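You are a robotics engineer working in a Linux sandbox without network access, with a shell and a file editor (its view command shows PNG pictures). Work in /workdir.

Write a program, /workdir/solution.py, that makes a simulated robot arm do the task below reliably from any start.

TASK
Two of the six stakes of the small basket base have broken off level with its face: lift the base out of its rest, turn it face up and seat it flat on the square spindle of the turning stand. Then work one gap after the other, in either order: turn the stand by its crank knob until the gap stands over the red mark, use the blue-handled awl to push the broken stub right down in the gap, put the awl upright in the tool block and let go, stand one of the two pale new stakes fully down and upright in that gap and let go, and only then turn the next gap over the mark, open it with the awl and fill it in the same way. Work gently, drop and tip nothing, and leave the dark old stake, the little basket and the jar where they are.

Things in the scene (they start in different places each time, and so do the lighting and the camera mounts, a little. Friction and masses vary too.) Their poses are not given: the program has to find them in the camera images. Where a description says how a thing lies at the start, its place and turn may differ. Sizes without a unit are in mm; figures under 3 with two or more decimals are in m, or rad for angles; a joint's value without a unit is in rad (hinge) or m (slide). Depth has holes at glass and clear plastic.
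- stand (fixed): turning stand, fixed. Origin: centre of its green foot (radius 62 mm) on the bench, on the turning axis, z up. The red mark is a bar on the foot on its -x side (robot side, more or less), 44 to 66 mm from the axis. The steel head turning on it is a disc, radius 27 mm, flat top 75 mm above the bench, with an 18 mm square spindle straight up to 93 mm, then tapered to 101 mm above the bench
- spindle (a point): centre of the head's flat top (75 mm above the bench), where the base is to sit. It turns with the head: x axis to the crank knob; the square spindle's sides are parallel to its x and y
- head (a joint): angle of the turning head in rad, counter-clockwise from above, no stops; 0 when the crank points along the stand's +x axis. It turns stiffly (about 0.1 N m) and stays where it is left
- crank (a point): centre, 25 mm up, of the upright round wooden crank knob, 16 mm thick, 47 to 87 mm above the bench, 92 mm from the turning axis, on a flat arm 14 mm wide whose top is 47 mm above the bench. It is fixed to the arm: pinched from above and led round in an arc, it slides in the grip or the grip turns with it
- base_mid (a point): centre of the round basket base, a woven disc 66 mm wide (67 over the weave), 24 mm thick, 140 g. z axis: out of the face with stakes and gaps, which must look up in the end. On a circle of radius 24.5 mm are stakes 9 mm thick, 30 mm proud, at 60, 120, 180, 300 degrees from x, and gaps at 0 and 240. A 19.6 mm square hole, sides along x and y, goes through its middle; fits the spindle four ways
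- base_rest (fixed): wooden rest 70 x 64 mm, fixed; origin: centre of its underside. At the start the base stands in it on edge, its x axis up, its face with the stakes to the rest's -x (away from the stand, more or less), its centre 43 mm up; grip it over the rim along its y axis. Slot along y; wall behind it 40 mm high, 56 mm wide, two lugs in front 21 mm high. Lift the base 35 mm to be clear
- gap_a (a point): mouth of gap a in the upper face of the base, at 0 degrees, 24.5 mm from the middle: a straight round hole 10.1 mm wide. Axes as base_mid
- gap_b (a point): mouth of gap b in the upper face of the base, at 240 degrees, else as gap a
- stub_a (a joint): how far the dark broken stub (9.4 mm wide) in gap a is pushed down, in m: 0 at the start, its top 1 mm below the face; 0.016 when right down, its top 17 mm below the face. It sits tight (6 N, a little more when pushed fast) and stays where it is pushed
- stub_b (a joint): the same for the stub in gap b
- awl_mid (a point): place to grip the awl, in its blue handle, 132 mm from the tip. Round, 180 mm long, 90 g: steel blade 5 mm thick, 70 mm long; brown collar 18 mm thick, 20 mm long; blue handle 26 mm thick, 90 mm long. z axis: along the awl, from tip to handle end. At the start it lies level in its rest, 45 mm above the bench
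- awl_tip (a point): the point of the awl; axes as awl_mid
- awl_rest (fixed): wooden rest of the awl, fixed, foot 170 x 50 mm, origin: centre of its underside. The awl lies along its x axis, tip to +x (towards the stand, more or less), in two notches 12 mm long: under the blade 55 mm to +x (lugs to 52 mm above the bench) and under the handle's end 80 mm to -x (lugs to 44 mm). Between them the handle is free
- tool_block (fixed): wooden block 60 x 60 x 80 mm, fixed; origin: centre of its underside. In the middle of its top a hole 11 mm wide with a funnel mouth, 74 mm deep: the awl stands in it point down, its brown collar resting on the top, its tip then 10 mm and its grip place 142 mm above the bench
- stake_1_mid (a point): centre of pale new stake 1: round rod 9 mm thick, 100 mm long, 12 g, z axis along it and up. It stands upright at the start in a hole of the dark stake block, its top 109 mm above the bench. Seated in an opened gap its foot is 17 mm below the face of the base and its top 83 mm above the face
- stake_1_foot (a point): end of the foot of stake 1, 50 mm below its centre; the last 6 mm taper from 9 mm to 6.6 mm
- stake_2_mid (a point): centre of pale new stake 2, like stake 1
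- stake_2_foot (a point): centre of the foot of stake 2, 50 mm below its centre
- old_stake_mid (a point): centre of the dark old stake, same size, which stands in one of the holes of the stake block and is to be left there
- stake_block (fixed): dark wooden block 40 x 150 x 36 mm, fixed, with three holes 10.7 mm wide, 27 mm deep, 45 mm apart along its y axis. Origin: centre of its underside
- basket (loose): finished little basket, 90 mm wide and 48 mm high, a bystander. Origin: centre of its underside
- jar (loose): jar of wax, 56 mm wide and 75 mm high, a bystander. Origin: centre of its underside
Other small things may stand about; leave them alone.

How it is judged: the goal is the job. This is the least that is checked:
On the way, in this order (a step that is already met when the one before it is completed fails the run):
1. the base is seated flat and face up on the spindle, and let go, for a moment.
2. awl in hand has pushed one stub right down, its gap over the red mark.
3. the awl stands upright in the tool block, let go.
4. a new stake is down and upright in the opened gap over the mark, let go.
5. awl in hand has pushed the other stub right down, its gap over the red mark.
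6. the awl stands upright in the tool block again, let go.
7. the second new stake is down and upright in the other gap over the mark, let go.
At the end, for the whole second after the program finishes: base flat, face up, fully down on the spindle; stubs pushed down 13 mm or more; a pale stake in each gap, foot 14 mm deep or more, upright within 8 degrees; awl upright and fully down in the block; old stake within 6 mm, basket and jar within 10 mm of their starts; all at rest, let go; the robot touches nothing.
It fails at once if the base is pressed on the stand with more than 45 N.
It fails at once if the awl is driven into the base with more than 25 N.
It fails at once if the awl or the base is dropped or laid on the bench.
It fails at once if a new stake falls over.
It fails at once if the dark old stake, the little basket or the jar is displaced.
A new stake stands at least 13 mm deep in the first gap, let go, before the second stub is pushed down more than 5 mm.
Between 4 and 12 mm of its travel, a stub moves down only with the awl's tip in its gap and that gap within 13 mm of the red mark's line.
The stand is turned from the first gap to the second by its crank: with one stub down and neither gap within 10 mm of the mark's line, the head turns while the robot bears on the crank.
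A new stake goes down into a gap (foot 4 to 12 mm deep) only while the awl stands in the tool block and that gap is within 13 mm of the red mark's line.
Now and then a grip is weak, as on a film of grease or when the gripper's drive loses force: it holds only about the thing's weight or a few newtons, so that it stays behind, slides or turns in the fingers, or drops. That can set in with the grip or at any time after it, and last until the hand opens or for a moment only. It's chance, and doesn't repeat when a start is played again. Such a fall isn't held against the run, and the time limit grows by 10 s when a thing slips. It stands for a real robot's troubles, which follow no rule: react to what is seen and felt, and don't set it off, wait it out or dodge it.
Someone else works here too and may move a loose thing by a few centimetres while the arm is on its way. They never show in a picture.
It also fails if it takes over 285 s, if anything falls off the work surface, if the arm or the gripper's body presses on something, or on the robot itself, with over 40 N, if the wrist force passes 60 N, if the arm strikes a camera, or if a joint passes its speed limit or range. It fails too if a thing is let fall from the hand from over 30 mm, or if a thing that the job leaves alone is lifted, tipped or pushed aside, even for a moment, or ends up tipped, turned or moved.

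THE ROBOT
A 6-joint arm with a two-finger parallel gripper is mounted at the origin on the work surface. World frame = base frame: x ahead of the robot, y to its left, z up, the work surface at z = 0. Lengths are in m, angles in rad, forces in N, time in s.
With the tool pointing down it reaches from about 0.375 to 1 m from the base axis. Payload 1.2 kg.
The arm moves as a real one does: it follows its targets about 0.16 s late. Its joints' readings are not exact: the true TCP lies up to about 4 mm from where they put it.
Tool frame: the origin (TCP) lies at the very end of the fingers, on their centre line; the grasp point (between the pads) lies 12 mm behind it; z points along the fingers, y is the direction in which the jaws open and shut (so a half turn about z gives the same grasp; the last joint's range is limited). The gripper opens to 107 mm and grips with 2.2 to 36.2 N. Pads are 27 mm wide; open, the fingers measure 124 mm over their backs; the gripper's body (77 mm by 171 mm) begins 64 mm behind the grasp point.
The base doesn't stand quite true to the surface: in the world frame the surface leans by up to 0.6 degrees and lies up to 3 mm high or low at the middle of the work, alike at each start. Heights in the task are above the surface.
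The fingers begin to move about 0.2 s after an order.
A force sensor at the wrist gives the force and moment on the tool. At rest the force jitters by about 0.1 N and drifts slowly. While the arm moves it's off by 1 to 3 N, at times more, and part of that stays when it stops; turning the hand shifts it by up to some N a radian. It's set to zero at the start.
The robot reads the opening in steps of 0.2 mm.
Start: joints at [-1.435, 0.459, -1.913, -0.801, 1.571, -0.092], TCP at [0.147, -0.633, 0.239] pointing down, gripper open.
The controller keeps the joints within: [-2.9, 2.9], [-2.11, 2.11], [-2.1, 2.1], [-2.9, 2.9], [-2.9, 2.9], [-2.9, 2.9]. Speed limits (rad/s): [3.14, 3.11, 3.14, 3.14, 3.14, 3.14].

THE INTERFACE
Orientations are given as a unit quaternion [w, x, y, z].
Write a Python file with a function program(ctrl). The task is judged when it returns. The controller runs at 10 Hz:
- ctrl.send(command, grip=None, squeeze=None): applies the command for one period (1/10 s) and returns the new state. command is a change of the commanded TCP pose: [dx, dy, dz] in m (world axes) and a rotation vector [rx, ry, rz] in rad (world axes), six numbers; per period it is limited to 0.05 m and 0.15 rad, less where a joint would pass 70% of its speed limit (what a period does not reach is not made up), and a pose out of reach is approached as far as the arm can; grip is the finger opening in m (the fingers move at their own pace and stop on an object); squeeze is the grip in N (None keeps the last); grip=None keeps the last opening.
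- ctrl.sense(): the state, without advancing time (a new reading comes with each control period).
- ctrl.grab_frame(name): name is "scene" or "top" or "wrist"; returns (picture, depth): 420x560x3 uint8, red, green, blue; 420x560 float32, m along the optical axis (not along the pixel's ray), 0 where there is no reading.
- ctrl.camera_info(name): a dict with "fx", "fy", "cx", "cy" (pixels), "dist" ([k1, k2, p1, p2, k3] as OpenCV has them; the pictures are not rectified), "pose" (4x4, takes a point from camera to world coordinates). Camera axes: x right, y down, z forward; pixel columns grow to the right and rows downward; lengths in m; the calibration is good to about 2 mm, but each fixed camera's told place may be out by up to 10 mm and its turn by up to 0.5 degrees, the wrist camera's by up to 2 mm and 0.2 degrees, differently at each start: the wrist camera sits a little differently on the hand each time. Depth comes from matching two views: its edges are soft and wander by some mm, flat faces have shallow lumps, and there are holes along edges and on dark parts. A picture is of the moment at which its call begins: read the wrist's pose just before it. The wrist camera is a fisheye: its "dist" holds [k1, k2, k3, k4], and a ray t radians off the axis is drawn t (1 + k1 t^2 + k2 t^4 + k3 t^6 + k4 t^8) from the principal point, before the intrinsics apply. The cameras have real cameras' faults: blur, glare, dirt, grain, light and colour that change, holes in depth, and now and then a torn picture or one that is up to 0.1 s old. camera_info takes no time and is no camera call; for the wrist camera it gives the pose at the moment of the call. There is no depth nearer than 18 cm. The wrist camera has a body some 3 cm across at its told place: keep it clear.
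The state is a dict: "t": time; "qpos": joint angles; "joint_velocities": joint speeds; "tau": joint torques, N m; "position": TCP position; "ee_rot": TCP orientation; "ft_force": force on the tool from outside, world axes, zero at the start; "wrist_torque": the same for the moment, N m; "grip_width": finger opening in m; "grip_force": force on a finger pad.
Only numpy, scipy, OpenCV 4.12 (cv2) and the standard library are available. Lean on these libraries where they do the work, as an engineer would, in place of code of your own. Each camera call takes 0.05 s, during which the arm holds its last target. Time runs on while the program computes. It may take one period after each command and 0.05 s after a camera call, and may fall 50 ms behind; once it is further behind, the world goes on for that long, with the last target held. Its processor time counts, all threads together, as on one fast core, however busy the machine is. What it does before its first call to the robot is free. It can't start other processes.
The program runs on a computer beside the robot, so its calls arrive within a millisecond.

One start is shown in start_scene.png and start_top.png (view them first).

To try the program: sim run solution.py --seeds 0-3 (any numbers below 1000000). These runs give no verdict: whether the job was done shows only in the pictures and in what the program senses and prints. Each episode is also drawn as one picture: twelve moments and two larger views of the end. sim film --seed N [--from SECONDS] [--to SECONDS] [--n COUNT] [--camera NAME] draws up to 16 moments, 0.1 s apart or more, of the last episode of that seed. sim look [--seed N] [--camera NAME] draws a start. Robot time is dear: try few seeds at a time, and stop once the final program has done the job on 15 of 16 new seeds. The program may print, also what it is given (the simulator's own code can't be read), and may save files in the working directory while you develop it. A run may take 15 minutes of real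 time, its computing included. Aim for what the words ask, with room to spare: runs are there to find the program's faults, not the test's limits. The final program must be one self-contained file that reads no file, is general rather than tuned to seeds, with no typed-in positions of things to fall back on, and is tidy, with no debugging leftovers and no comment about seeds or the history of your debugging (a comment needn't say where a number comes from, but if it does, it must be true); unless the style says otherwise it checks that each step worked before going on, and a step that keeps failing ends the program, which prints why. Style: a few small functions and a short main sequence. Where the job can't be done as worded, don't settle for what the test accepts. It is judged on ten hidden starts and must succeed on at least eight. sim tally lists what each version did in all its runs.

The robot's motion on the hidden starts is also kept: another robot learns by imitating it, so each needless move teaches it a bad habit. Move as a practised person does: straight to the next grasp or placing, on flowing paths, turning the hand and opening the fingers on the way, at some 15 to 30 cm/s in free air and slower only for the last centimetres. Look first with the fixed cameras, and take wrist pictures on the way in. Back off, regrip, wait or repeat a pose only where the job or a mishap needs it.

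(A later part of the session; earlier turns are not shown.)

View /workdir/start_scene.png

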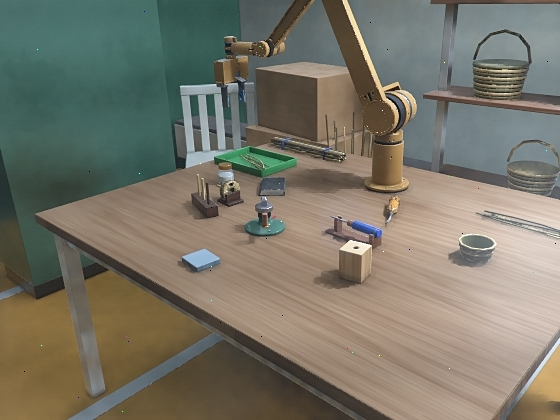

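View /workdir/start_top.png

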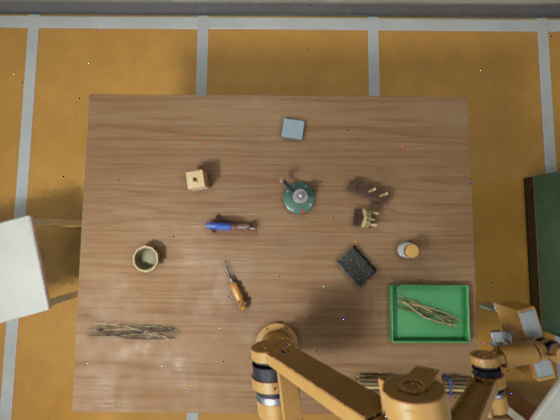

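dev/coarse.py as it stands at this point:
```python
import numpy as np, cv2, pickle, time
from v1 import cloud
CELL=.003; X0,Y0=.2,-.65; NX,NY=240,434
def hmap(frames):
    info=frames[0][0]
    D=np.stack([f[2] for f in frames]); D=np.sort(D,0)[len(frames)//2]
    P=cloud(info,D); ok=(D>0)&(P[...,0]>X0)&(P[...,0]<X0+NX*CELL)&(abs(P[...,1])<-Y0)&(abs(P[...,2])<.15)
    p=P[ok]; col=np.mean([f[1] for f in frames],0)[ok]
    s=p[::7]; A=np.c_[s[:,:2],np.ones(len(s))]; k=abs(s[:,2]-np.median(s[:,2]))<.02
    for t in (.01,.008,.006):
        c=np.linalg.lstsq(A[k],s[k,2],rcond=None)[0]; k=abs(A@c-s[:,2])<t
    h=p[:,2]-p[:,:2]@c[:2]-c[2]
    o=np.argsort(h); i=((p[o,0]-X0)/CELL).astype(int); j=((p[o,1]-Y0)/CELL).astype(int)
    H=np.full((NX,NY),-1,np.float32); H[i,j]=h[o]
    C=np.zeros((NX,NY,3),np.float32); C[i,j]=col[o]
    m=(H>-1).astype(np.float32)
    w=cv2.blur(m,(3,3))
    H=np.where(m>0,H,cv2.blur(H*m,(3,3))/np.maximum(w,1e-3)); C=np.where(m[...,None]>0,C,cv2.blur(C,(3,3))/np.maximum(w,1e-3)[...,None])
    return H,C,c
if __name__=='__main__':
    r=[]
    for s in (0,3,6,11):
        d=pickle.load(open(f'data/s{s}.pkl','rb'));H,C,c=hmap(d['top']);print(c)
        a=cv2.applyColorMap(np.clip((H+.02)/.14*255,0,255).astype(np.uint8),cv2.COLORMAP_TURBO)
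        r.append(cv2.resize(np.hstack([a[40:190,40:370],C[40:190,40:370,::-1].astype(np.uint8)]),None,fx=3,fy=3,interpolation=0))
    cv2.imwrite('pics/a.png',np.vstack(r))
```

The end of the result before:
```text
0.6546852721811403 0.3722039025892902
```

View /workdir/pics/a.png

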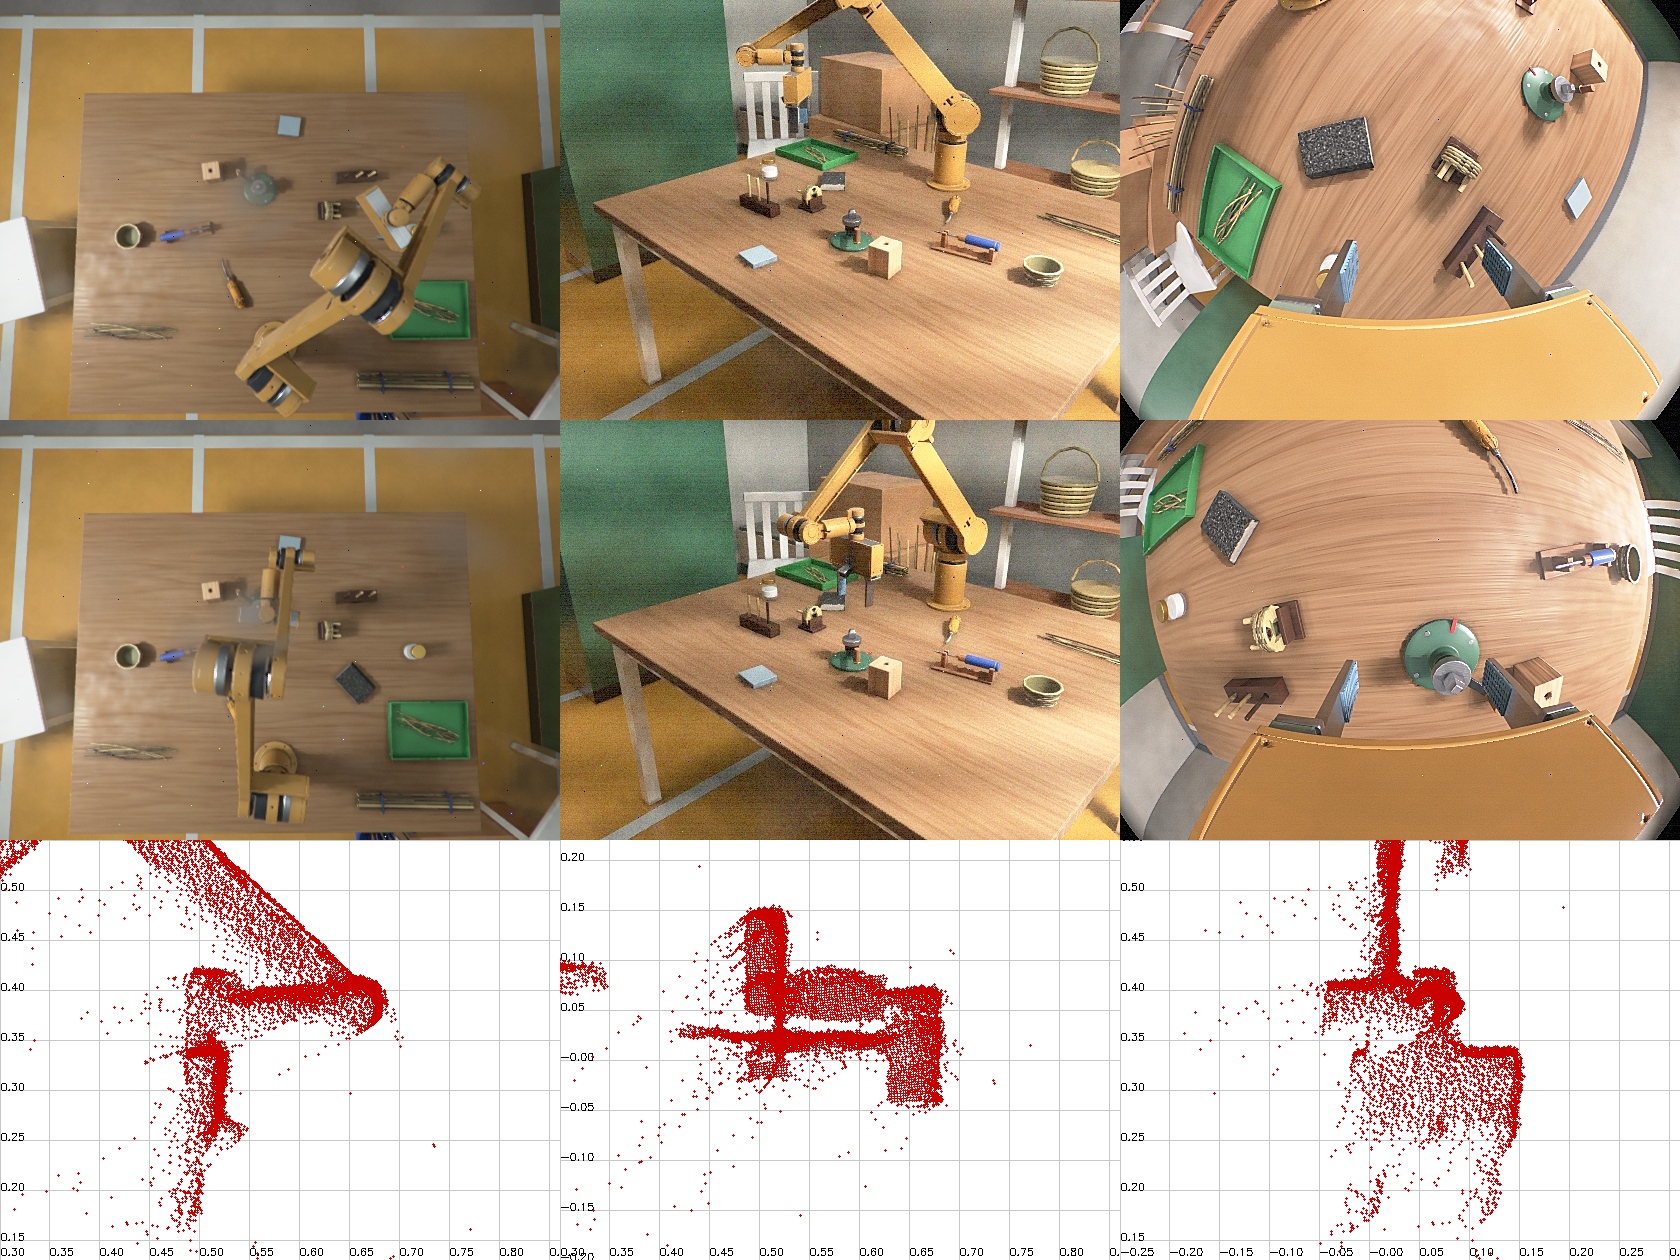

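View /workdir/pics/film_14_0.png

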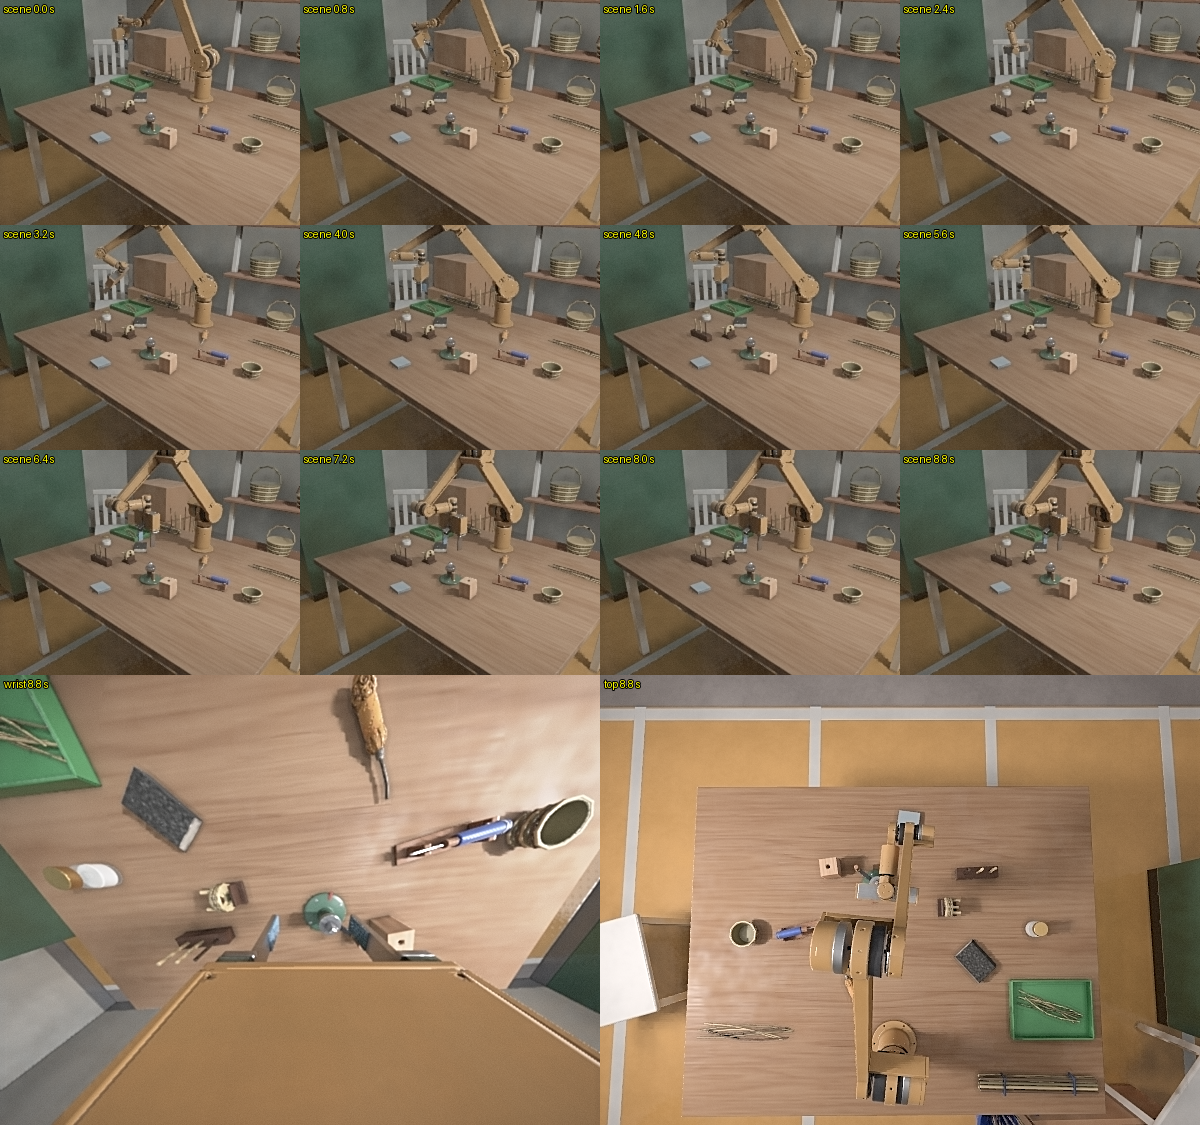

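```bash
mkdir -p /workdir/src; cd /workdir/src; cat > 00_head.py <<'E'
"""Mend a basket base: seat it on the turning stand, open its two gaps with the awl, fill them.

The top camera finds everything roughly; the wrist camera then fits a model of each thing to the
edges in its picture; the last millimetres of every insertion are done by feel.  The elbow's range
keeps an upright hand out of part of the bench, so each grasp is chosen from many leaning ones.
Lengths are in m, angles in rad, poses are 4x4 matrices; shape tables are in mm.
"""
from collections import deque, namedtuple

import cv2
import numpy as np
from scipy.spatial.transform import Rotation

cv2.setNumThreads(1)
MM, DEG, PERIOD = 1e-3, np.pi / 180, 0.1
UP = np.array([0.0, 0.0, 1.0])


class Failure(Exception):
    """A step that cannot be completed."""


# ---------------------------------------------------------------- geometry

def wrap(angle):
    return (angle + np.pi) % (2 * np.pi) - np.pi


def unit(v):
    return v / np.maximum(np.linalg.norm(v, axis=-1, keepdims=True), 1e-12)


def turn(axis, angle):
    """Rotation about the x (0), y (1) or z (2) axis; the angle may be an array."""
    T = np.broadcast_to(np.eye(4), np.shape(angle) + (4, 4)).copy()
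    i, j = (axis + 1) % 3, (axis + 2) % 3
    T[..., i, i] = T[..., j, j] = np.cos(angle)
    T[..., j, i] = np.sin(angle)
    T[..., i, j] = -T[..., j, i]
    return T


def shift(x=0.0, y=0.0, z=0.0):
    offset = np.stack(np.broadcast_arrays(x, y, z), -1)
    T = np.broadcast_to(np.eye(4), offset.shape[:-1] + (4, 4)).copy()
    T[..., :3, 3] = offset
    return T


def apply(T, points):
    return points @ np.swapaxes(T[..., :3, :3], -1, -2) + T[..., None, :3, 3]


def place(T):
    return T[..., :3, 3]


def heading(T):
    return np.arctan2(T[1, 0], T[0, 0])


def inverse(T):
    return np.linalg.inv(T)


def grid(*axes):
    return [a.ravel() for a in np.meshgrid(*axes, indexing="ij")]


def grasp(yaw, pitch):
    """TCP pose that has its grasp point at the origin and its jaws level.

    The wrist camera is on the side that yaw points to; a negative pitch leans the hand that way.
    """
    return turn(2, yaw) @ turn(1, -pitch) @ turn(0, np.pi) @ shift(z=12 * MM)


# ---------------------------------------------------------------- the arm's build

# Link lengths fitted to the joint and TCP readings.
SHOULDER, SIDE, UPPER_ARM, FOREARM, WRIST_LINK, TOOL = 0.2636, 0.06, 0.5184, 0.3792, 0.1538, 0.2178
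JOINT_RANGE = np.array([2.9, 2.11, 2.1, 2.9, 2.9, 2.9])


def stance_of(T, flipped):
    """[x, y, z, wrist pitch, wrist yaw, wrist roll] of a TCP pose, for one of the two wrist solutions."""
    wrist = place(T) - TOOL * T[..., :3, 2]
    swing = np.arctan2(wrist[..., 1], wrist[..., 0]) - np.arcsin(SIDE / np.hypot(wrist[..., 0], wrist[..., 1]))
    M = turn(2, -swing) @ T @ turn(0, np.pi)
    pitch = np.arctan2(M[..., 0, 2], M[..., 2, 2])
    yaw = np.arcsin(np.clip(-M[..., 1, 2], -1, 1))
    roll = np.arctan2(M[..., 1, 0], M[..., 1, 1])
    if flipped:
        pitch, yaw, roll = pitch + np.pi, -np.pi - yaw, wrap(roll + np.pi)
    return np.concatenate([place(T), np.stack([pitch, yaw, roll], -1)], -1)


def solve(stance):
    """TCP pose, joint angles and the frame of joint 4 (x along the forearm) for a stance."""
    x, y, z, pitch, yaw, roll = np.moveaxis(stance, -1, 0)
    swing = np.arctan2(y, x) - np.arcsin(np.clip((SIDE + TOOL * np.sin(yaw)) / np.hypot(x, y), -1, 1))
    link = turn(2, swing) @ turn(1, pitch)
    T = shift(x, y, z) @ link @ turn(0, yaw) @ turn(2, roll) @ turn(0, np.pi)
    fourth = place(T) - TOOL * T[..., :3, 2] - WRIST_LINK * link[..., :3, 0]
    out, up = fourth[..., 0] * np.cos(swing) + fourth[..., 1] * np.sin(swing), fourth[..., 2] - SHOULDER
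    bend = np.arccos(np.clip((out ** 2 + up ** 2 - UPPER_ARM ** 2 - FOREARM ** 2) / (2 * UPPER_ARM * FOREARM), -1, 1))
    lift = np.arctan2(out, up) - np.arctan2(FOREARM * np.sin(bend), UPPER_ARM + FOREARM * np.cos(bend))
    q = np.stack([swing, lift, -bend, pitch + np.pi / 2 - lift - bend, yaw + np.pi / 2, -roll], -1)
    return T, q, shift(*np.moveaxis(fourth, -1, 0)) @ turn(2, swing) @ turn(1, lift + bend + np.pi / 2)


def joint_room(q):
    """Least distance of any joint from its limit; a straight elbow counts as a limit."""
    return np.minimum((JOINT_RANGE - abs(q)).min(-1), -q[..., 2] - 0.35)


def balls(xs, ys, zs, radius):
    x, y, z = grid(xs, ys, zs)
    return np.c_[x, y, z, np.full(len(x), radius)] * MM


# The hand (tool frame) and the forearm's end (frame of joint 4) as balls: x, y, z, radius.
HAND = np.vstack([balls([-24, 0, 24], np.linspace(-71, 71, 7), [-91], 16),
                  balls([0], np.linspace(-62, 62, 4), [-125, -160], 30),
                  balls([45], [0], [-105, -135], 16), balls([84], [-19], [-157], 22),
                  balls([0], [0], [-218], 45)])
FOREARM_END = np.vstack([balls([0], [0, -40, -80], [0], 36), balls([50, 100], [-40], [0], 32)])


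def finger_balls(opening):
    rows = [balls([-8, 8], [side * (opening / MM / 2 + r - 1)], [z], r)
            for side in (-1, 1) for z, r in ((-5, 6), (-20, 7), (-38, 9), (-58, 12))]
    return np.vstack(rows)


def gap_to(posts, T, body):
    """Least distance from balls carried by T to the bench and to posts (x, y, radius, top)."""
    p = apply(T, body[:, :3]).astype(np.float32)
    posts = np.asarray(posts, np.float32)
    aside = np.sqrt((p[..., :1] - posts[:, 0]) ** 2 + (p[..., 1:2] - posts[:, 1]) ** 2) - posts[:, 2]
    above = p[..., 2:] - posts[:, 3]
    apart = np.sqrt(np.maximum(aside, 0) ** 2 + np.maximum(above, 0) ** 2) + np.minimum(np.maximum(aside, above), 0)
    return (np.minimum(apart.min(-1), p[..., 2]) - body[:, 3]).min(-1)


def arm_gap(posts, T, fourth):
    """Least distance of the hand's body and the forearm from the posts, and from each other."""
    p = abs(apply(inverse(fourth) @ T, HAND[:-1, :3]) - [0.19, -0.04, 0]) - [0.19, 0.013, 0.032]
    own = (np.linalg.norm(np.maximum(p, 0), axis=-1) - HAND[:-1, 3]).min(-1)
    return np.minimum(np.minimum(gap_to(posts, T, HAND), gap_to(posts, fourth, FOREARM_END)), own + 8 * MM)

E
cat > 10_survey.py <<'E'

# ---------------------------------------------------------------- first look, with the top camera

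CELL, MAP_ORIGIN, MAP_SHAPE = 3 * MM, np.array([0.2, -0.66]), (240, 440)


def rays(info, pixels):
    """Camera-frame rays (z = 1) through the pixels of a fixed camera."""
    K = np.array([[info["fx"], 0, info["cx"]], [0, info["fy"], info["cy"]], [0, 0, 1]])
    flat = cv2.undistortPoints(pixels.reshape(-1, 1, 2).astype(np.float32), K, info["dist"])[:, 0]
    return np.c_[flat, np.ones(len(flat))]


def bench_maps(ctrl):
    """Height above the bench and colour, seen from straight above on a grid of CELL."""
    info = ctrl.camera_info("top")
    frames = [ctrl.grab_frame("top") for _ in range(3)]
    picture, depth = (np.maximum(np.minimum(a, b), np.minimum(np.maximum(a, b), c)) for a, b, c in zip(*frames))
    v, u = np.nonzero((depth > 0) & (depth < info["pose"][2, 3] + 0.1))
    points = apply(info["pose"], rays(info, np.c_[u, v]) * depth[v, u, None])
    cells = np.floor((points[:, :2] - MAP_ORIGIN) / CELL).astype(int)
    keep = ((cells >= 0) & (cells < MAP_SHAPE)).all(1) & (abs(points[:, 2]) < 0.15)
    points, cells, colours = points[keep], cells[keep], picture[v[keep], u[keep]]
    terms = np.c_[points[:, :2], np.ones(len(points))]
    height = points[:, 2] - np.median(points[:, 2])
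    for band in (0.02, 0.01, 0.006):
        flat = np.flatnonzero(abs(height) < band)[::7]
        height = points[:, 2] - terms @ np.linalg.lstsq(terms[flat], points[flat, 2], rcond=None)[0]
    order = np.argsort(height)
    maps = np.zeros(MAP_SHAPE + (5,), np.float32)
    maps[tuple(cells[order].T)] = np.c_[height, colours, np.ones(len(height))][order]
    for size in (3, 7):
        around = cv2.blur(maps, (size, size))
        maps = np.where(maps[..., 4:] > 0.5, maps, around / np.maximum(around[..., 4:], 1e-3))
    return maps[..., 0].copy(), maps[..., 1:4].copy()


def relief(name, x, y):
    """Height of a thing over its own x, y (mm), and the patch of bench to compare."""
    def slab(x0, x1, half, top=1, y=y):
        return ((x > x0) & (x < x1) & (abs(y) < half)) * top

    def disc(x0, y0, radius, top=1):
        return (np.hypot(x - x0, y - y0) < radius) * top

    if name == "head":
        parts = [disc(0, 0, 62, 12), disc(0, 0, 29, 75), slab(-9, 9, 9, 98), slab(0, 100, 8, 47), disc(92, 0, 9, 87)]
        patch = disc(0, 0, 70) | slab(0, 110, 20)
    elif name == "base":
        parts = [slab(-35, 35, 32, 8), slab(-13, 13, 34, 43 + np.sqrt(np.maximum(34 ** 2 - y ** 2, 0))),
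                 slab(12, 22, 28, 40), slab(-42, -12, 5, 58, abs(y) - 21), slab(-42, -12, 5, 22)]
        patch = slab(-54, 42, 46)
    elif name == "awl":
        parts = [slab(-42, 128, 25, 6), slab(-48, 42, 14, 55), slab(42, 62, 10, 52), slab(62, 132, 3, 47),
                 slab(91, 103, 12, 50), slab(-44, -32, 19, 44)]
        patch = slab(-60, 140, 34)
    elif name == "rack":
        parts = [slab(-21, 21, 76, 36)] + [disc(0, k, 6, 95) for k in (-45, 0, 45)]
        patch = slab(-34, 34, 88)
    else:
        parts, patch = [slab(-32, 32, 32, 80)], slab(-46, 46, 46)
    return np.max(parts, 0) * MM, patch


def templates(name, reach, period):
    steps = np.arange(-reach, reach + 1) * CELL / MM
    x, y = np.meshgrid(steps, steps, indexing="ij")
    for angle in np.arange(0, period, 3) * DEG:
        c, s = np.cos(angle), np.sin(angle)
        height, patch = relief(name, c * x + s * y, c * y - s * x)
        yield angle, cv2.GaussianBlur(height.astype(np.float32), (0, 0), 1.2), patch.astype(np.float32)


TEMPLATES = {name: list(templates(name, reach, period)) for name, reach, period in
             (("head", 38, 360), ("awl", 48, 360), ("rack", 32, 180), ("base", 24, 360), ("block", 22, 90))}


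def best_match(height, choices, step=1, extra=0.0):
    """(misfit, top left cell, index) of the template that fits the height map best."""
    found = []
    for index, (_, shape, patch) in choices:
        shape, patch = shape[::step, ::step], patch[::step, ::step]
        misfit = cv2.matchTemplate(height[::step, ::step], shape, cv2.TM_SQDIFF, mask=patch)
        least, _, (j, i), _ = cv2.minMaxLoc(misfit / (shape ** 2 * patch).sum() + extra)
        found.append((least, (i * step, j * step), index))
    return min(found)


def find_on_map(name, height, colour):
    """Pose of a thing on the bench; its patch is wiped from the height map."""
    choices = list(enumerate(TEMPLATES[name]))
    size = len(choices[0][1][1])
    extra = 0.0
    if name == "block":  # unlike the jar, it has a dark hole in its top
        grey = colour.mean(2)
        dip = cv2.erode(cv2.blur(grey, (2, 2)), np.ones((5, 5))) / (cv2.blur(grey, (13, 13)) + 1)
        extra = 0.3 * np.clip(dip, 0.6, 1)[::2, ::2][size // 4:-(size // 4), size // 4:-(size // 4)]
    _, (i, j), index = best_match(height, choices[::5], 2, extra)
    i, j = max(i - 3, 0), max(j - 3, 0)
    near = [choices[k % len(choices)] for k in range(index - 5, index + 6)]
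    misfit, (di, dj), index = best_match(height[i:i + size + 6, j:j + size + 6], near)
    if misfit > 0.35:
        raise Failure(f"the top camera does not show the {name}")
    angle, _, patch = TEMPLATES[name][index]
    height[i + di:i + di + size, j + dj:j + dj + size] *= 1 - patch
    return shift(*MAP_ORIGIN + (np.array([i + di, j + dj]) + size / 2) * CELL) @ turn(2, angle)


def other_things(height):
    """Posts (x, y, radius, top) round whatever still stands on the height map."""
    standing = cv2.morphologyEx((height > 0.016).astype(np.uint8), cv2.MORPH_OPEN, np.ones((4, 4)))
    count, labels = cv2.connectedComponents(standing)
    posts = []
    for label in range(1, count):
        cells = np.argwhere(labels == label)
        centre, radius = cv2.minEnclosingCircle(cells.astype(np.float32))
        top = np.percentile(height[tuple(cells.T)], 95)
        posts.append([*MAP_ORIGIN + (np.array(centre) + 0.5) * CELL, radius * CELL + 5 * MM, top + 3 * MM])
    return posts


def colour_at(colour, T, points):
    """Mean map colour at each of some points (mm) in the frame T."""
    cells = ((apply(T, np.asarray(points) * MM)[..., :2] - MAP_ORIGIN) / CELL - 0.5).astype(np.float32)
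    return cv2.remap(colour, cells[..., 1], cells[..., 0], cv2.INTER_LINEAR)


def survey(ctrl):
    """Rough poses of all things, the red mark's direction, the pale stakes' holes, the bystanders."""
    height, colour = bench_maps(ctrl)
    poses = {name: find_on_map(name, height, colour) for name in TEMPLATES}
    angles = np.arange(0, 360, 2) * DEG
    ring = colour_at(colour, shift(*place(poses["head"])), apply(turn(2, angles), np.array([[49, 0, 0], [54, 0, 0], [58, 0, 0]])))
    redness = ((ring[..., 0] - ring[..., 1]) / (ring.sum(-1) + 1)).mean(1)
    redness = 2 * redness - np.roll(redness, 6) - np.roll(redness, -6)
    redness[(np.cos(angles) > 0) | (np.cos(angles - heading(poses["head"])) > 0.94)] = -1
    holes = [-45, 0, 45]
    patches = [np.c_[tuple(grid(np.arange(-9, 10, 3), y + np.arange(-15, 16, 3), [0]))] for y in holes]
    paleness = np.sort(colour_at(colour, poses["rack"], patches)[..., :2].sum(-1), 1)[:, -8:].mean(1)
    pale = [holes[k] * MM for k in np.argsort(paleness)[1:]]
    return poses, angles[redness.argmax()], pale, other_things(height)

E
cd ..; cat > dev/t_survey.py <<'E'
import pickle,time,glob,sys
exec(open('src/00_head.py').read()+open('src/10_survey.py').read())
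class C:
    def __init__(s,d): s.d=d; s.i=0
    def camera_info(s,n): return s.d[n][0][0]
    def grab_frame(s,n): s.i+=1; return s.d[n][s.i%3][1:]
L=[]
for s in range(12):
    d=pickle.load(open(f'data/s{s}.pkl','rb'));t=time.process_time()
    r=survey(C(d));L.append(r);poses,mark,pale,oth=r
    print(s,*['%s (%.3f %.3f %4.0f)'%(n,*place(T)[:2],heading(T)/DEG) for n,T in poses.items()],round(mark/DEG),pale,len(oth),round(time.process_time()-t,2))
print(np.round(oth,3))
pickle.dump(L,open('data/layouts.pkl','wb'))
E
OMP_NUM_THREADS=1 python3 dev/t_survey.py
```

```text
0 head (0.558 -0.014  -24) awl (0.451 0.241 -102) rack (0.610 -0.176  159) base (0.460 -0.299   93) block (0.577 0.181   15) 194 [0.045, 0.0] 7 0.29
1 head (0.577 0.061   51) awl (0.403 0.374  -78) rack (0.616 -0.308    3) base (0.489 -0.194   96) block (0.639 0.233    9) 168 [0.0, -0.045] 9 0.28
2 head (0.601 0.080    9) awl (0.451 0.386  -75) rack (0.613 -0.278   15) base (0.472 -0.179  105) block (0.643 0.250   24) 168 [-0.045, 0.0] 11 0.27
3 head (0.700 -0.008 -108) awl (0.580 0.280  -93) rack (0.645 -0.221   30) base (0.577 -0.305   69) block (0.675 0.247   24) 172 [0.0, -0.045] 7 0.29
4 head (0.550 -0.086    9) awl (0.423 0.215  -72) rack (0.667 -0.242  174) base (0.475 -0.365   78) block (0.577 0.286   69) 164 [0.0, 0.045] 6 0.28
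5 head (0.502 0.068  -84) awl (0.400 0.382  -96) rack (0.583 -0.326  171) base (0.423 -0.197  102) block (0.679 0.194   15) 184 [-0.045, 0.045] 7 0.28
6 head (0.688 -0.095  102) awl (0.589 0.218 -105) rack (0.544 -0.209    6) base (0.595 -0.353  102) block (0.706 0.118   81) 178 [0.045, -0.045] 5 0.25
7 head (0.669 0.034   57) awl (0.538 0.352  -96) rack (0.675 -0.164   27) base (0.571 -0.212   75) block (0.667 0.181   15) 190 [-0.045, 0.0] 10 0.26
8 head (0.580 0.074   90) awl (0.451 0.346  -99) rack (0.625 -0.338  165) base (0.484 -0.233   78) block (0.655 0.262   81) 190 [0.045, -0.045] 10 0.29
9 head (0.550 -0.020  -51) awl (0.394 0.244  -72) rack (0.589 -0.266  162) base (0.469 -0.350  102) block (0.577 0.332    6) 172 [-0.045, 0.045] 5 0.28
10 head (0.540 0.074   -9) awl (0.408 0.394 -102) rack (0.643 -0.293  156) base (0.400 -0.176   84) block (0.604 0.218    9) 170 [-0.045, 0.045] 6 0.29
11 head (0.538 -0.092  -93) awl (0.406 0.188  -84) rack (0.610 -0.269    3) base (0.481 -0.392  111) block (0.546 0.136   87) 164 [-0.045, 0.045] 9 0.29
[[ 0.211  0.163  0.02   0.032]
 [ 0.279 -0.293  0.076  0.031]
 [ 0.323  0.468  0.054  0.041]
 [ 0.31   0.422  0.016  0.035]
 [ 0.346  0.424  0.018  0.037]
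 [ 0.402 -0.534  0.047  0.081]
 [ 0.776 -0.078  0.014  0.024]
 [ 0.821 -0.081  0.016  0.025]
 [ 0.83  -0.057  0.011  0.023]]
```

```bash
cd /workdir/src; cat > 20_plan.py <<'E'

# ---------------------------------------------------------------- what stands where

FACE = 99 * MM              # height of the seated base's face
GAP_RADIUS, CRANK_RADIUS = 24.5 * MM, 92 * MM
GAP_ANGLES = (0.0, 240 * DEG)
KNOB_GRIP = 76 * MM         # height of the grasp point on the crank knob
AWL_GRIP = 126 * MM         # distance of the grasp point from the awl's tip
STAKE_GRIP = 84 * MM        # distance of the grasp point from a stake's foot
STAKE_FOOT, AWL_TIP_IN_BLOCK = 9 * MM, 10 * MM
BASE_IN_REST = shift(z=43 * MM) @ turn(1, -np.pi / 2)
AWL_LYING = shift(x=132 * MM, z=45 * MM) @ turn(1, -np.pi / 2)

# Every thing as upright posts in its own frame: x, y, radius, top.
POSTS = {
    "stand": [(0, 0, 62, 14), (0, 0, 27, 75), (0, 0, 12, 101)],
    "crank": [(45, 0, 9, 47), (62, 0, 9, 47), (78, 0, 9, 47)],
    "knob": [(92, 0, 9, 87)],
    "base_rest": [(0, 0, 46, 10), (0, 0, 34, 40)],
    "base_on_edge": [(-10, 0, 42, 76)],
    "base": [(0, 0, 34, 99), (0, 0, 29, 129)],
    "block": [(x, y, 21, 80) for x in (-15, 15) for y in (-15, 15)],
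    "rack": [(0, y, 27, 36) for y in (-56, -19, 19, 56)],
    "rod": [(0, 0, 5, 109)],
    "new_stake": [(0, 0, 5, 182)],
    "awl_rest": [(x, 0, 30, 8) for x in (-20, 25, 70, 110)] + [(97, 0, 13, 52), (-38, -13, 7, 44), (-38, 13, 7, 44)],
    "awl_lying": [(x, 0, 16, 58) for x in (-38, -13, 12, 37)] + [(62, 0, 12, 54), (120, 0, 12, 48)],
    "awl_standing": [(0, 0, 13, 190)],
}


def posts_of(kind, T):
    table = np.array(POSTS[kind]) * MM
    table[:, :2] = apply(T, table[:, :3] * [1, 1, 0])[:, :2]
    return table


class Bench:
    """What is known of the things' poses and of the job's progress."""

    def __init__(self, poses, mark, pale, others):
        self.head, self.awl_rest, self.rack = poses["head"], poses["awl"], poses["rack"]
        self.base_rest, self.block = poses["base"], poses["block"]
        self.mark, self.others = mark, np.array(others).reshape(-1, 4)
        self.pale, self.old = list(pale), -sum(pale)  # y of the stakes in the stake block
        self.base = None  # pose of the seated base, origin on the bench
        self.awl = "lying"
        self.filled = []  # angles, on the base, of the gaps that hold a new stake

    def gap(self, angle):
        return self.base @ turn(2, angle) @ shift(GAP_RADIUS)

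    def posts(self, *without):
        things = [("stand", self.head), ("crank", self.head), ("knob", self.head), ("block", self.block),
                  ("base_rest", self.base_rest), ("rack", self.rack), ("awl_rest", self.awl_rest),
                  ("base_on_edge", self.base_rest) if self.base is None else ("base", self.base)]
        things += [("new_stake", self.gap(angle)) for angle in self.filled]
        things += [("rod", self.rack @ shift(y=y)) for y in self.pale + [self.old] if y not in without]
        things += {"lying": [("awl_lying", self.awl_rest)], "standing": [("awl_standing", self.block)]}.get(self.awl, [])
        return np.vstack([self.others] + [posts_of(kind, T) for kind, T in things if kind not in without])


# ---------------------------------------------------------------- choosing grasps

YAWS = np.arange(-180, 180, 15) * DEG
BARRED, FLIP_COST = 1e3, 6.0


def strain(poses, flipped, posts, opening=None, finger_posts=None, swing=None):
    """Cost and joint angles of each row of TCP poses: nearness to limits and to things."""
    T, q, fourth = solve(stance_of(poses, flipped))
    room = np.minimum(joint_room(q), abs(np.sin(q[..., 4])) - 0.3).min(-1)
    cost = np.where(room > 0.03, (np.maximum(0.2 - room, 0) / 0.12) ** 2, BARRED)
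    ok = cost < BARRED
    if ok.any():
        centre = place(T[ok]).reshape(-1, 3).mean(0)
        posts = posts[np.hypot(*(posts[:, :2] - centre[:2]).T) < posts[:, 2] + 0.42]
        gaps = [(arm_gap(posts, T[ok], fourth[ok]), 28 * MM)]
        if opening is not None:
            gaps.append((gap_to(finger_posts, T[ok], finger_balls(opening)), 10 * MM))
        for gap, wanted in gaps:
            gap = gap.min(-1) / wanted
            cost[ok] += np.where(gap > 0.15, 8 * np.maximum(1 - gap, 0) ** 2, BARRED)
    return cost, q


def travel(q_from, q_to):
    return 0.5 * np.linalg.norm((q_to - q_from)[..., 3:], axis=-1)


def cheapest_chain(q_now, stops):
    """Best grip, and best option at each stop.  A stop is (cost, joints), both indexed [grip, option]."""
    total, q_last, steps = stops[0][0] + travel(q_now, stops[0][1][..., 0, :]), stops[0][1][..., -1, :], []
    for cost, q in stops[1:]:
        ways = total[:, :, None] + travel(q_last[:, :, None], q[:, None, :, 0])
        steps.append(ways.argmin(1))
        total, q_last = ways.min(1) + cost, q[..., -1, :]
    grip, option = np.unravel_index(total.argmin(), total.shape)
    options = [option]
    for step in steps[::-1]:
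        options.insert(0, step[grip, options[0]])
    return total.min(), grip, options


def above(T, *heights):
    return np.stack([shift(z=h) @ T for h in heights], -3)


def backed(T, *distances):
    return np.stack([T @ shift(z=-d) for d in distances], -3)


def upright_stop(at, pitches, flipped, posts, heights, **fingers):
    """Costs of holding something upright with the grasp point at a place, per pitch and yaw."""
    poses = shift(*at) @ grasp(*np.meshgrid(YAWS, pitches))
    return strain(above(poses, *heights), flipped, posts, **fingers)


def base_options(bench, flipped, q_now):
    """Cheapest (cost, grip in the base's frame) for each of the four ways onto the spindle."""
    tilts, sides = grid(np.arange(10, 66, 5) * DEG, [1, -1])
    grips = inverse(BASE_IN_REST) @ shift(z=43 * MM) @ grasp((sides < 0) * np.pi, tilts * sides)
    pick = bench.base_rest @ BASE_IN_REST @ grips
    lift = np.concatenate([backed(pick, 0.06, 0), above(pick, 0.05)], 1)
    cost, q = strain(lift, flipped, bench.posts("base_rest", "base_on_edge"), 0.09, bench.posts("base_rest", "base_on_edge"))
    cost += 0.5 * travel(q_now, q[:, 0]) + ((tilts - 45 * DEG) / (30 * DEG)) ** 2
    options = []
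    for way in range(4):
        seat = bench.head @ turn(2, way * np.pi / 2) @ shift(z=FACE - 12 * MM) @ grips
        poses = np.concatenate([above(seat, 0.05, 0), backed(seat, 0.06)], 1)
        more, q_seat = strain(poses, flipped, bench.posts("base_on_edge"), 0.085, bench.posts("stand", "base_on_edge"))
        total = cost + more + travel(q[:, -1], q_seat[:, 0])
        options.append((total.min(), grips[total.argmin()]))
    return options


def crank_arc(head, sweep, yaw, follow, pitch, share):
    """TCP poses at shares of a sweep of the crank, the hand turning by `follow` of the sweep."""
    angle = heading(head) + sweep * share
    knob = shift(CRANK_RADIUS * np.cos(angle), CRANK_RADIUS * np.sin(angle), KNOB_GRIP)
    return shift(*place(head)) @ knob @ grasp(*np.broadcast_arrays(yaw + follow * sweep * share, pitch))


def crank_option(bench, gap, flipped, q_now=None):
    """Cheapest (cost, (sweep, yaw, follow, pitch)) that brings a gap over the mark."""
    short = wrap(bench.mark - heading(bench.base) - gap)
    sweeps = [short] + [short - 2 * np.pi * np.sign(short)] * int(abs(short) > 110 * DEG)
    sweep, yaw, follow, pitch = (a[:, None] for a in grid(sweeps, YAWS[::2], [0, 0.5, 1], np.arange(-50, 41, 15) * DEG))
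    share = np.array([0, 0, 0.2, 0.4, 0.6, 0.8, 1, 1])
    poses = shift(z=np.array([0.04, 0, 0, 0, 0, 0, 0, 0.04])) @ crank_arc(bench.head, sweep, yaw, follow, pitch, share)
    cost, q = strain(poses, flipped, bench.posts("crank", "knob", "new_stake"), 0.034, bench.posts("crank", "knob", "new_stake"))
    cost[(abs(np.diff(q[..., 5], axis=1)) > 2).any(1)] = BARRED
    for angle in bench.filled:  # a new stake goes round with the head: turn the hand back instead
        centre, ok = shift(*place(bench.head)), cost < BARRED
        T = centre @ turn(2, -sweep[ok] * share) @ inverse(centre) @ poses[ok]
        room = gap_to(posts_of("new_stake", bench.gap(angle)), T, np.vstack([HAND, finger_balls(0.034)])).min(-1) / (28 * MM)
        cost[ok] += np.where(room > 0.25, 8 * np.maximum(1 - room, 0) ** 2, BARRED)
    cost += (0.6 * abs(sweep) + (pitch / (45 * DEG)) ** 2 + 0.15 * abs(sweep) * (1 - follow))[:, 0]
    cost += 0.3 * abs(q[:, 0, 5]) if q_now is None else travel(q_now, q[:, 0])
    best = cost.argmin()
    return cost[best], (sweep[best, 0], yaw[best, 0], follow[best, 0], pitch[best, 0])


def awl_option(bench, gap, flipped, q_now):
    """Cheapest (cost, (pick pose, pitch, yaw at the gap, yaw at the block)) for the awl."""
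    in_block = place(bench.block) + UP * (AWL_TIP_IN_BLOCK + AWL_GRIP)
    posts = bench.posts("awl_lying", "awl_standing")
    if bench.awl == "lying":
        pitches = np.arange(-60, -34, 5) * DEG
        rolls, tilts = np.meshgrid(np.arange(-40, 41, 10) * DEG, pitches + np.pi / 2)
        picks = bench.awl_rest @ shift(132 * MM - AWL_GRIP, 0, 45 * MM) @ turn(0, rolls) @ grasp(0 * rolls, tilts)
        cost, q = strain(np.concatenate([backed(picks, 0.05, 0), above(picks, 0.05)], -3), flipped, posts, 0.04, posts)
        cost += (rolls / (25 * DEG)) ** 2
    else:
        pitches = np.arange(-50, 1, 10) * DEG
        picks = shift(*in_block) @ grasp(*np.meshgrid(YAWS, pitches))
        cost, q = strain(np.concatenate([backed(picks, 0.06, 0), above(picks, 0.09)], -3), flipped, posts)
        cost += (pitches[:, None] / (50 * DEG)) ** 2
    stops = [(cost, q),
             upright_stop(place(bench.gap(gap)) + UP * (FACE + AWL_GRIP), pitches, flipped, posts, (0.04, -0.017, 0.04)),
             upright_stop(in_block, pitches, flipped, posts, (0.09, 0))]
    stops[1][0][:] += hidden_cost(bench, gap)
    total, grip, (pick, at_gap, at_block) = cheapest_chain(q_now, stops)
    return total, (picks[grip, pick], pitches[grip], YAWS[at_gap], YAWS[at_block])


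def hidden_cost(bench, gap):
    """Cost, per yaw, of having stakes between the wrist camera and a gap."""
    cost = 0.0
    for angle in [60 * DEG, 120 * DEG, 180 * DEG, 300 * DEG] + bench.filled:
        dx, dy, _ = place(bench.gap(angle) - bench.gap(gap))
        off = wrap(YAWS + 8 * DEG - np.arctan2(dy, dx)) * np.hypot(dx, dy)
        cost = cost + np.exp(-(off / (9 * MM)) ** 2) * (2 if angle in bench.filled or np.hypot(dx, dy) < 0.03 else 0.5)
    return cost


def stake_option(bench, gap, flipped, q_now):
    """Cheapest (cost, (hole, pitch, yaw at the stake block, yaw at the gap)) for a new stake."""
    pitches = np.arange(-45, 1, 5) * DEG
    cost, q = upright_stop(place(bench.gap(gap)) + UP * (FACE + STAKE_GRIP), pitches, flipped, bench.posts(),
                           (0.04, -0.017, 0.04), opening=0.022, finger_posts=bench.posts())
    at_gap = (cost + hidden_cost(bench, gap) + (pitches[:, None] / (25 * DEG)) ** 2, q)
    options = []
    for y in bench.pale:
        at = place(bench.rack @ shift(y=y, z=STAKE_FOOT + STAKE_GRIP))
        pick = upright_stop(at, pitches, flipped, bench.posts(), (0.05, 0, 0.06), opening=0.026, finger_posts=bench.posts(y))
        total, grip, (first, second) = cheapest_chain(q_now, [pick, at_gap])
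        options.append((total, (y, pitches[grip], YAWS[first], YAWS[second])))
    return min(options, key=lambda option: option[0])

E
cd ..; cat > dev/t_plan.py <<'E'
import pickle,time,copy
exec(open('src/00_head.py').read()+open('src/10_survey.py').read()+open('src/20_plan.py').read())
L=pickle.load(open('data/layouts.pkl','rb'))
q0=np.array([-1.435, 0.459, -1.913, -0.801, 1.571, -0.092])
for s,l in enumerate(L):
  for fl in (0,1):
    t=time.process_time()
    b=Bench(*l); qn=np.array([0,0,0,2.5,-1.57,0]) if fl else q0
    bo=base_options(b,fl,qn); res=[]
    for way,(c,g) in enumerate(bo):
      if c>=BARRED: continue
      for order in (GAP_ANGLES,GAP_ANGLES[::-1]):
        b=Bench(*l); b.base=b.head@turn(2,way*np.pi/2); cs=[c]; ex=[np.degrees(np.arcsin(g[2,2])).round()]
        for gap in order:
            c1,o=crank_option(b,gap,fl); cs.append(c1); b.head=b.head@turn(2,o[0]); b.base=b.base@turn(2,o[0]); ex.append((round(o[0]/DEG),round(o[3]/DEG)))
            c1,o=awl_option(b,gap,fl,qn); cs.append(c1); b.awl='standing'; ex.append(round(o[1]/DEG))
            c1,o=stake_option(b,gap,fl,qn); cs.append(c1); b.filled.append(gap); b.pale.remove(o[0]); ex.append(round(o[1]/DEG))
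        res.append((sum(cs),way,np.round(cs,1).tolist(),ex))
    print(s,fl,'%.2f'%np.hypot(*place(b.head)[:2]),np.round([c for c,g in bo]),min(res) if res else None,round(time.process_time()-t,1))
E
OMP_NUM_THREADS=1 python3 dev/t_plan.py | sed 's/np.float64//g'
```

```text
0 0 0.56 [   2.    2. 1001. 1001.] ((1013.0935760851687), 0, [2.2, 0.5, 3.1, 1.9, 1001.3, 1.1, 3.0], [(-50.0), (-22, -20), -40, -30, (-120, -5), -30, -30]) 0.4
0 1 0.56 [1003. 1002. 1001.    4.] ((9.042099933943721), 3, [3.8, 1.3, 1.4, 0.1, 2.1, 0.2, 0.1], [(-25.0), (68, -5), -60, -5, (-120, -5), -10, -5]) 0.3
1 0 0.58 [   2. 1002. 1002.    3.] ((13.95207974456188), 3, [2.9, 0.6, 2.7, 1.7, 2.5, 1.1, 2.5], [(-55.0), (-33, -20), -45, -25, (-120, -35), -30, -25]) 0.4
1 1 0.58 [1002.    2.    2. 1002.] ((7.188363879952554), 2, [1.7, 1.4, 1.5, 0.3, 1.7, 0.3, 0.4], [(-30.0), (-63, -5), -60, -5, (120, -5), -10, -10]) 0.5
2 0 0.61 [   5. 1003. 1004.    6.] ((15.155239034523138), 3, [6.3, 0.1, 2.6, 1.2, 2.3, 0.9, 1.7], [(-45.0), (9, -5), -55, -20, (-120, -35), -20, -15]) 0.4
2 1 0.61 [1002. 1001.    4. 1002.] ((12.751582232222946), 2, [4.4, 0.7, 1.7, 0.2, 5.1, 0.4, 0.3], [(-35.0), (-21, -5), -60, -5, (120, -5), -20, -10]) 0.2
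3 0 0.70 [2.000e+00 2.000e+00 1.000e+00 1.001e+03] ((7.932888935448559), 2, [1.2, 1.5, 2.7, 0.2, 1.6, 0.4, 0.4], [(-45.0), (100, -5), -55, -5, (120, -5), 0, -5]) 0.8
3 1 0.70 [1002. 1003. 1002.    3.] ((1007.8939284037884), 3, [2.6, 0.5, 2.5, 0.3, 1001.3, 0.3, 0.3], [(-20.0), (10, -20), -60, -10, (120, -5), -20, -10]) 0.2
4 0 0.56 [   4. 1002. 1003.    3.] ((24.86541778694893), 3, [2.7, 0.3, 9.3, 2.2, 5.7, 1.2, 3.4], [(-35.0), (5, -20), -45, -30, (-120, -20), -30, -20]) 0.3
4 1 0.56 [1002.    4. 1001. 1002.] ((9.147658417499404), 1, [3.6, 1.2, 1.5, 0.4, 1.7, 0.3, 0.4], [(-25.0), (65, -5), -50, -10, (120, -5), -10, -10]) 0.3
5 0 0.51 [1003.    5. 1003. 1003.] ((1022.824310338535), 1, [4.7, 4.5, 3.0, 3.3, 1001.3, 1.7, 4.3], [(-55.0), (178, -35), -45, -40, (120, -5), -40, -35]) 0.1
5 1 0.51 [   8. 1002.    7. 1001.] ((12.733818841615145), 2, [7.0, 1.3, 2.0, 0.2, 1.5, 0.6, 0.3], [(-40.0), (88, 10), -60, -5, (120, 10), -20, -5]) 0.6
6 0 0.69 [   2. 1001.    2.    2.] ((11.217802768728792), 3, [2.0, 1.3, 2.4, 1.0, 1.3, 0.4, 2.8], [(-45.0), (-74, -20), -45, -15, (-120, -5), 0, -25]) 0.8
6 1 0.69 [1001. 1001. 2002. 2002.] None 0.0
7 0 0.67 [   2. 1002. 1002.    2.] ((8.36635913430251), 3, [2.3, 0.3, 2.6, 0.4, 1.7, 0.5, 0.5], [(-55.0), (-17, -5), -45, -5, (-120, -5), -10, -5]) 0.6
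7 1 0.67 [1002.    2.    2. 1002.] ((1016.7571124205193), 1, [2.4, 8.5, 3.6, 0.2, 1001.5, 0.3, 0.3], [(-40.0), (163, 10), -60, -10, (-120, -20), -20, -10]) 0.4
8 0 0.58 [1003. 1003. 1003.    3.] ((13.60219063391383), 3, [3.0, 1.2, 2.8, 1.5, 2.1, 1.0, 1.9], [(-65.0), (-50, -35), -50, -25, (-120, -35), -20, -20]) 0.2
8 1 0.58 [1001.    2.    2. 1002.] ((7.525586420647051), 1, [2.4, 0.4, 1.9, 0.3, 1.6, 0.4, 0.4], [(-45.0), (10, 10), -60, -10, (120, -5), -20, -10]) 0.6
9 0 0.55 [   6.    2. 1002. 1002.] ((1018.283034192789), 1, [2.2, 2.2, 6.7, 2.0, 1001.3, 1.0, 2.8], [(-30.0), (133, -35), -55, -30, (120, -5), -30, -30]) 0.3
9 1 0.55 [1003. 1003.    3.    4.] ((8.352318419767487), 2, [3.3, 1.1, 1.4, 0.2, 1.9, 0.3, 0.2], [(-15.0), (43, -5), -50, -5, (120, -5), -10, -5]) 0.6
10 0 0.55 [1002. 1002. 2001. 2001.] None 0.0
10 1 0.55 [1002. 1001. 1001.    2.] ((9.515984781049744), 3, [1.7, 0.7, 3.5, 0.4, 2.7, 0.2, 0.4], [(-35.0), (29, -5), -60, -10, (-120, 10), -10, -10]) 0.3
11 0 0.55 [1003.    4. 1002. 1002.] ((1027.4779145074779), 1, [3.5, 9.2, 7.1, 2.2, 1001.3, 1.1, 3.1], [(-20.0), (167, -20), -60, -30, (120, -5), -30, -30]) 0.1
11 1 0.55 [1002. 1004. 1001. 1001.] None 0.0
```

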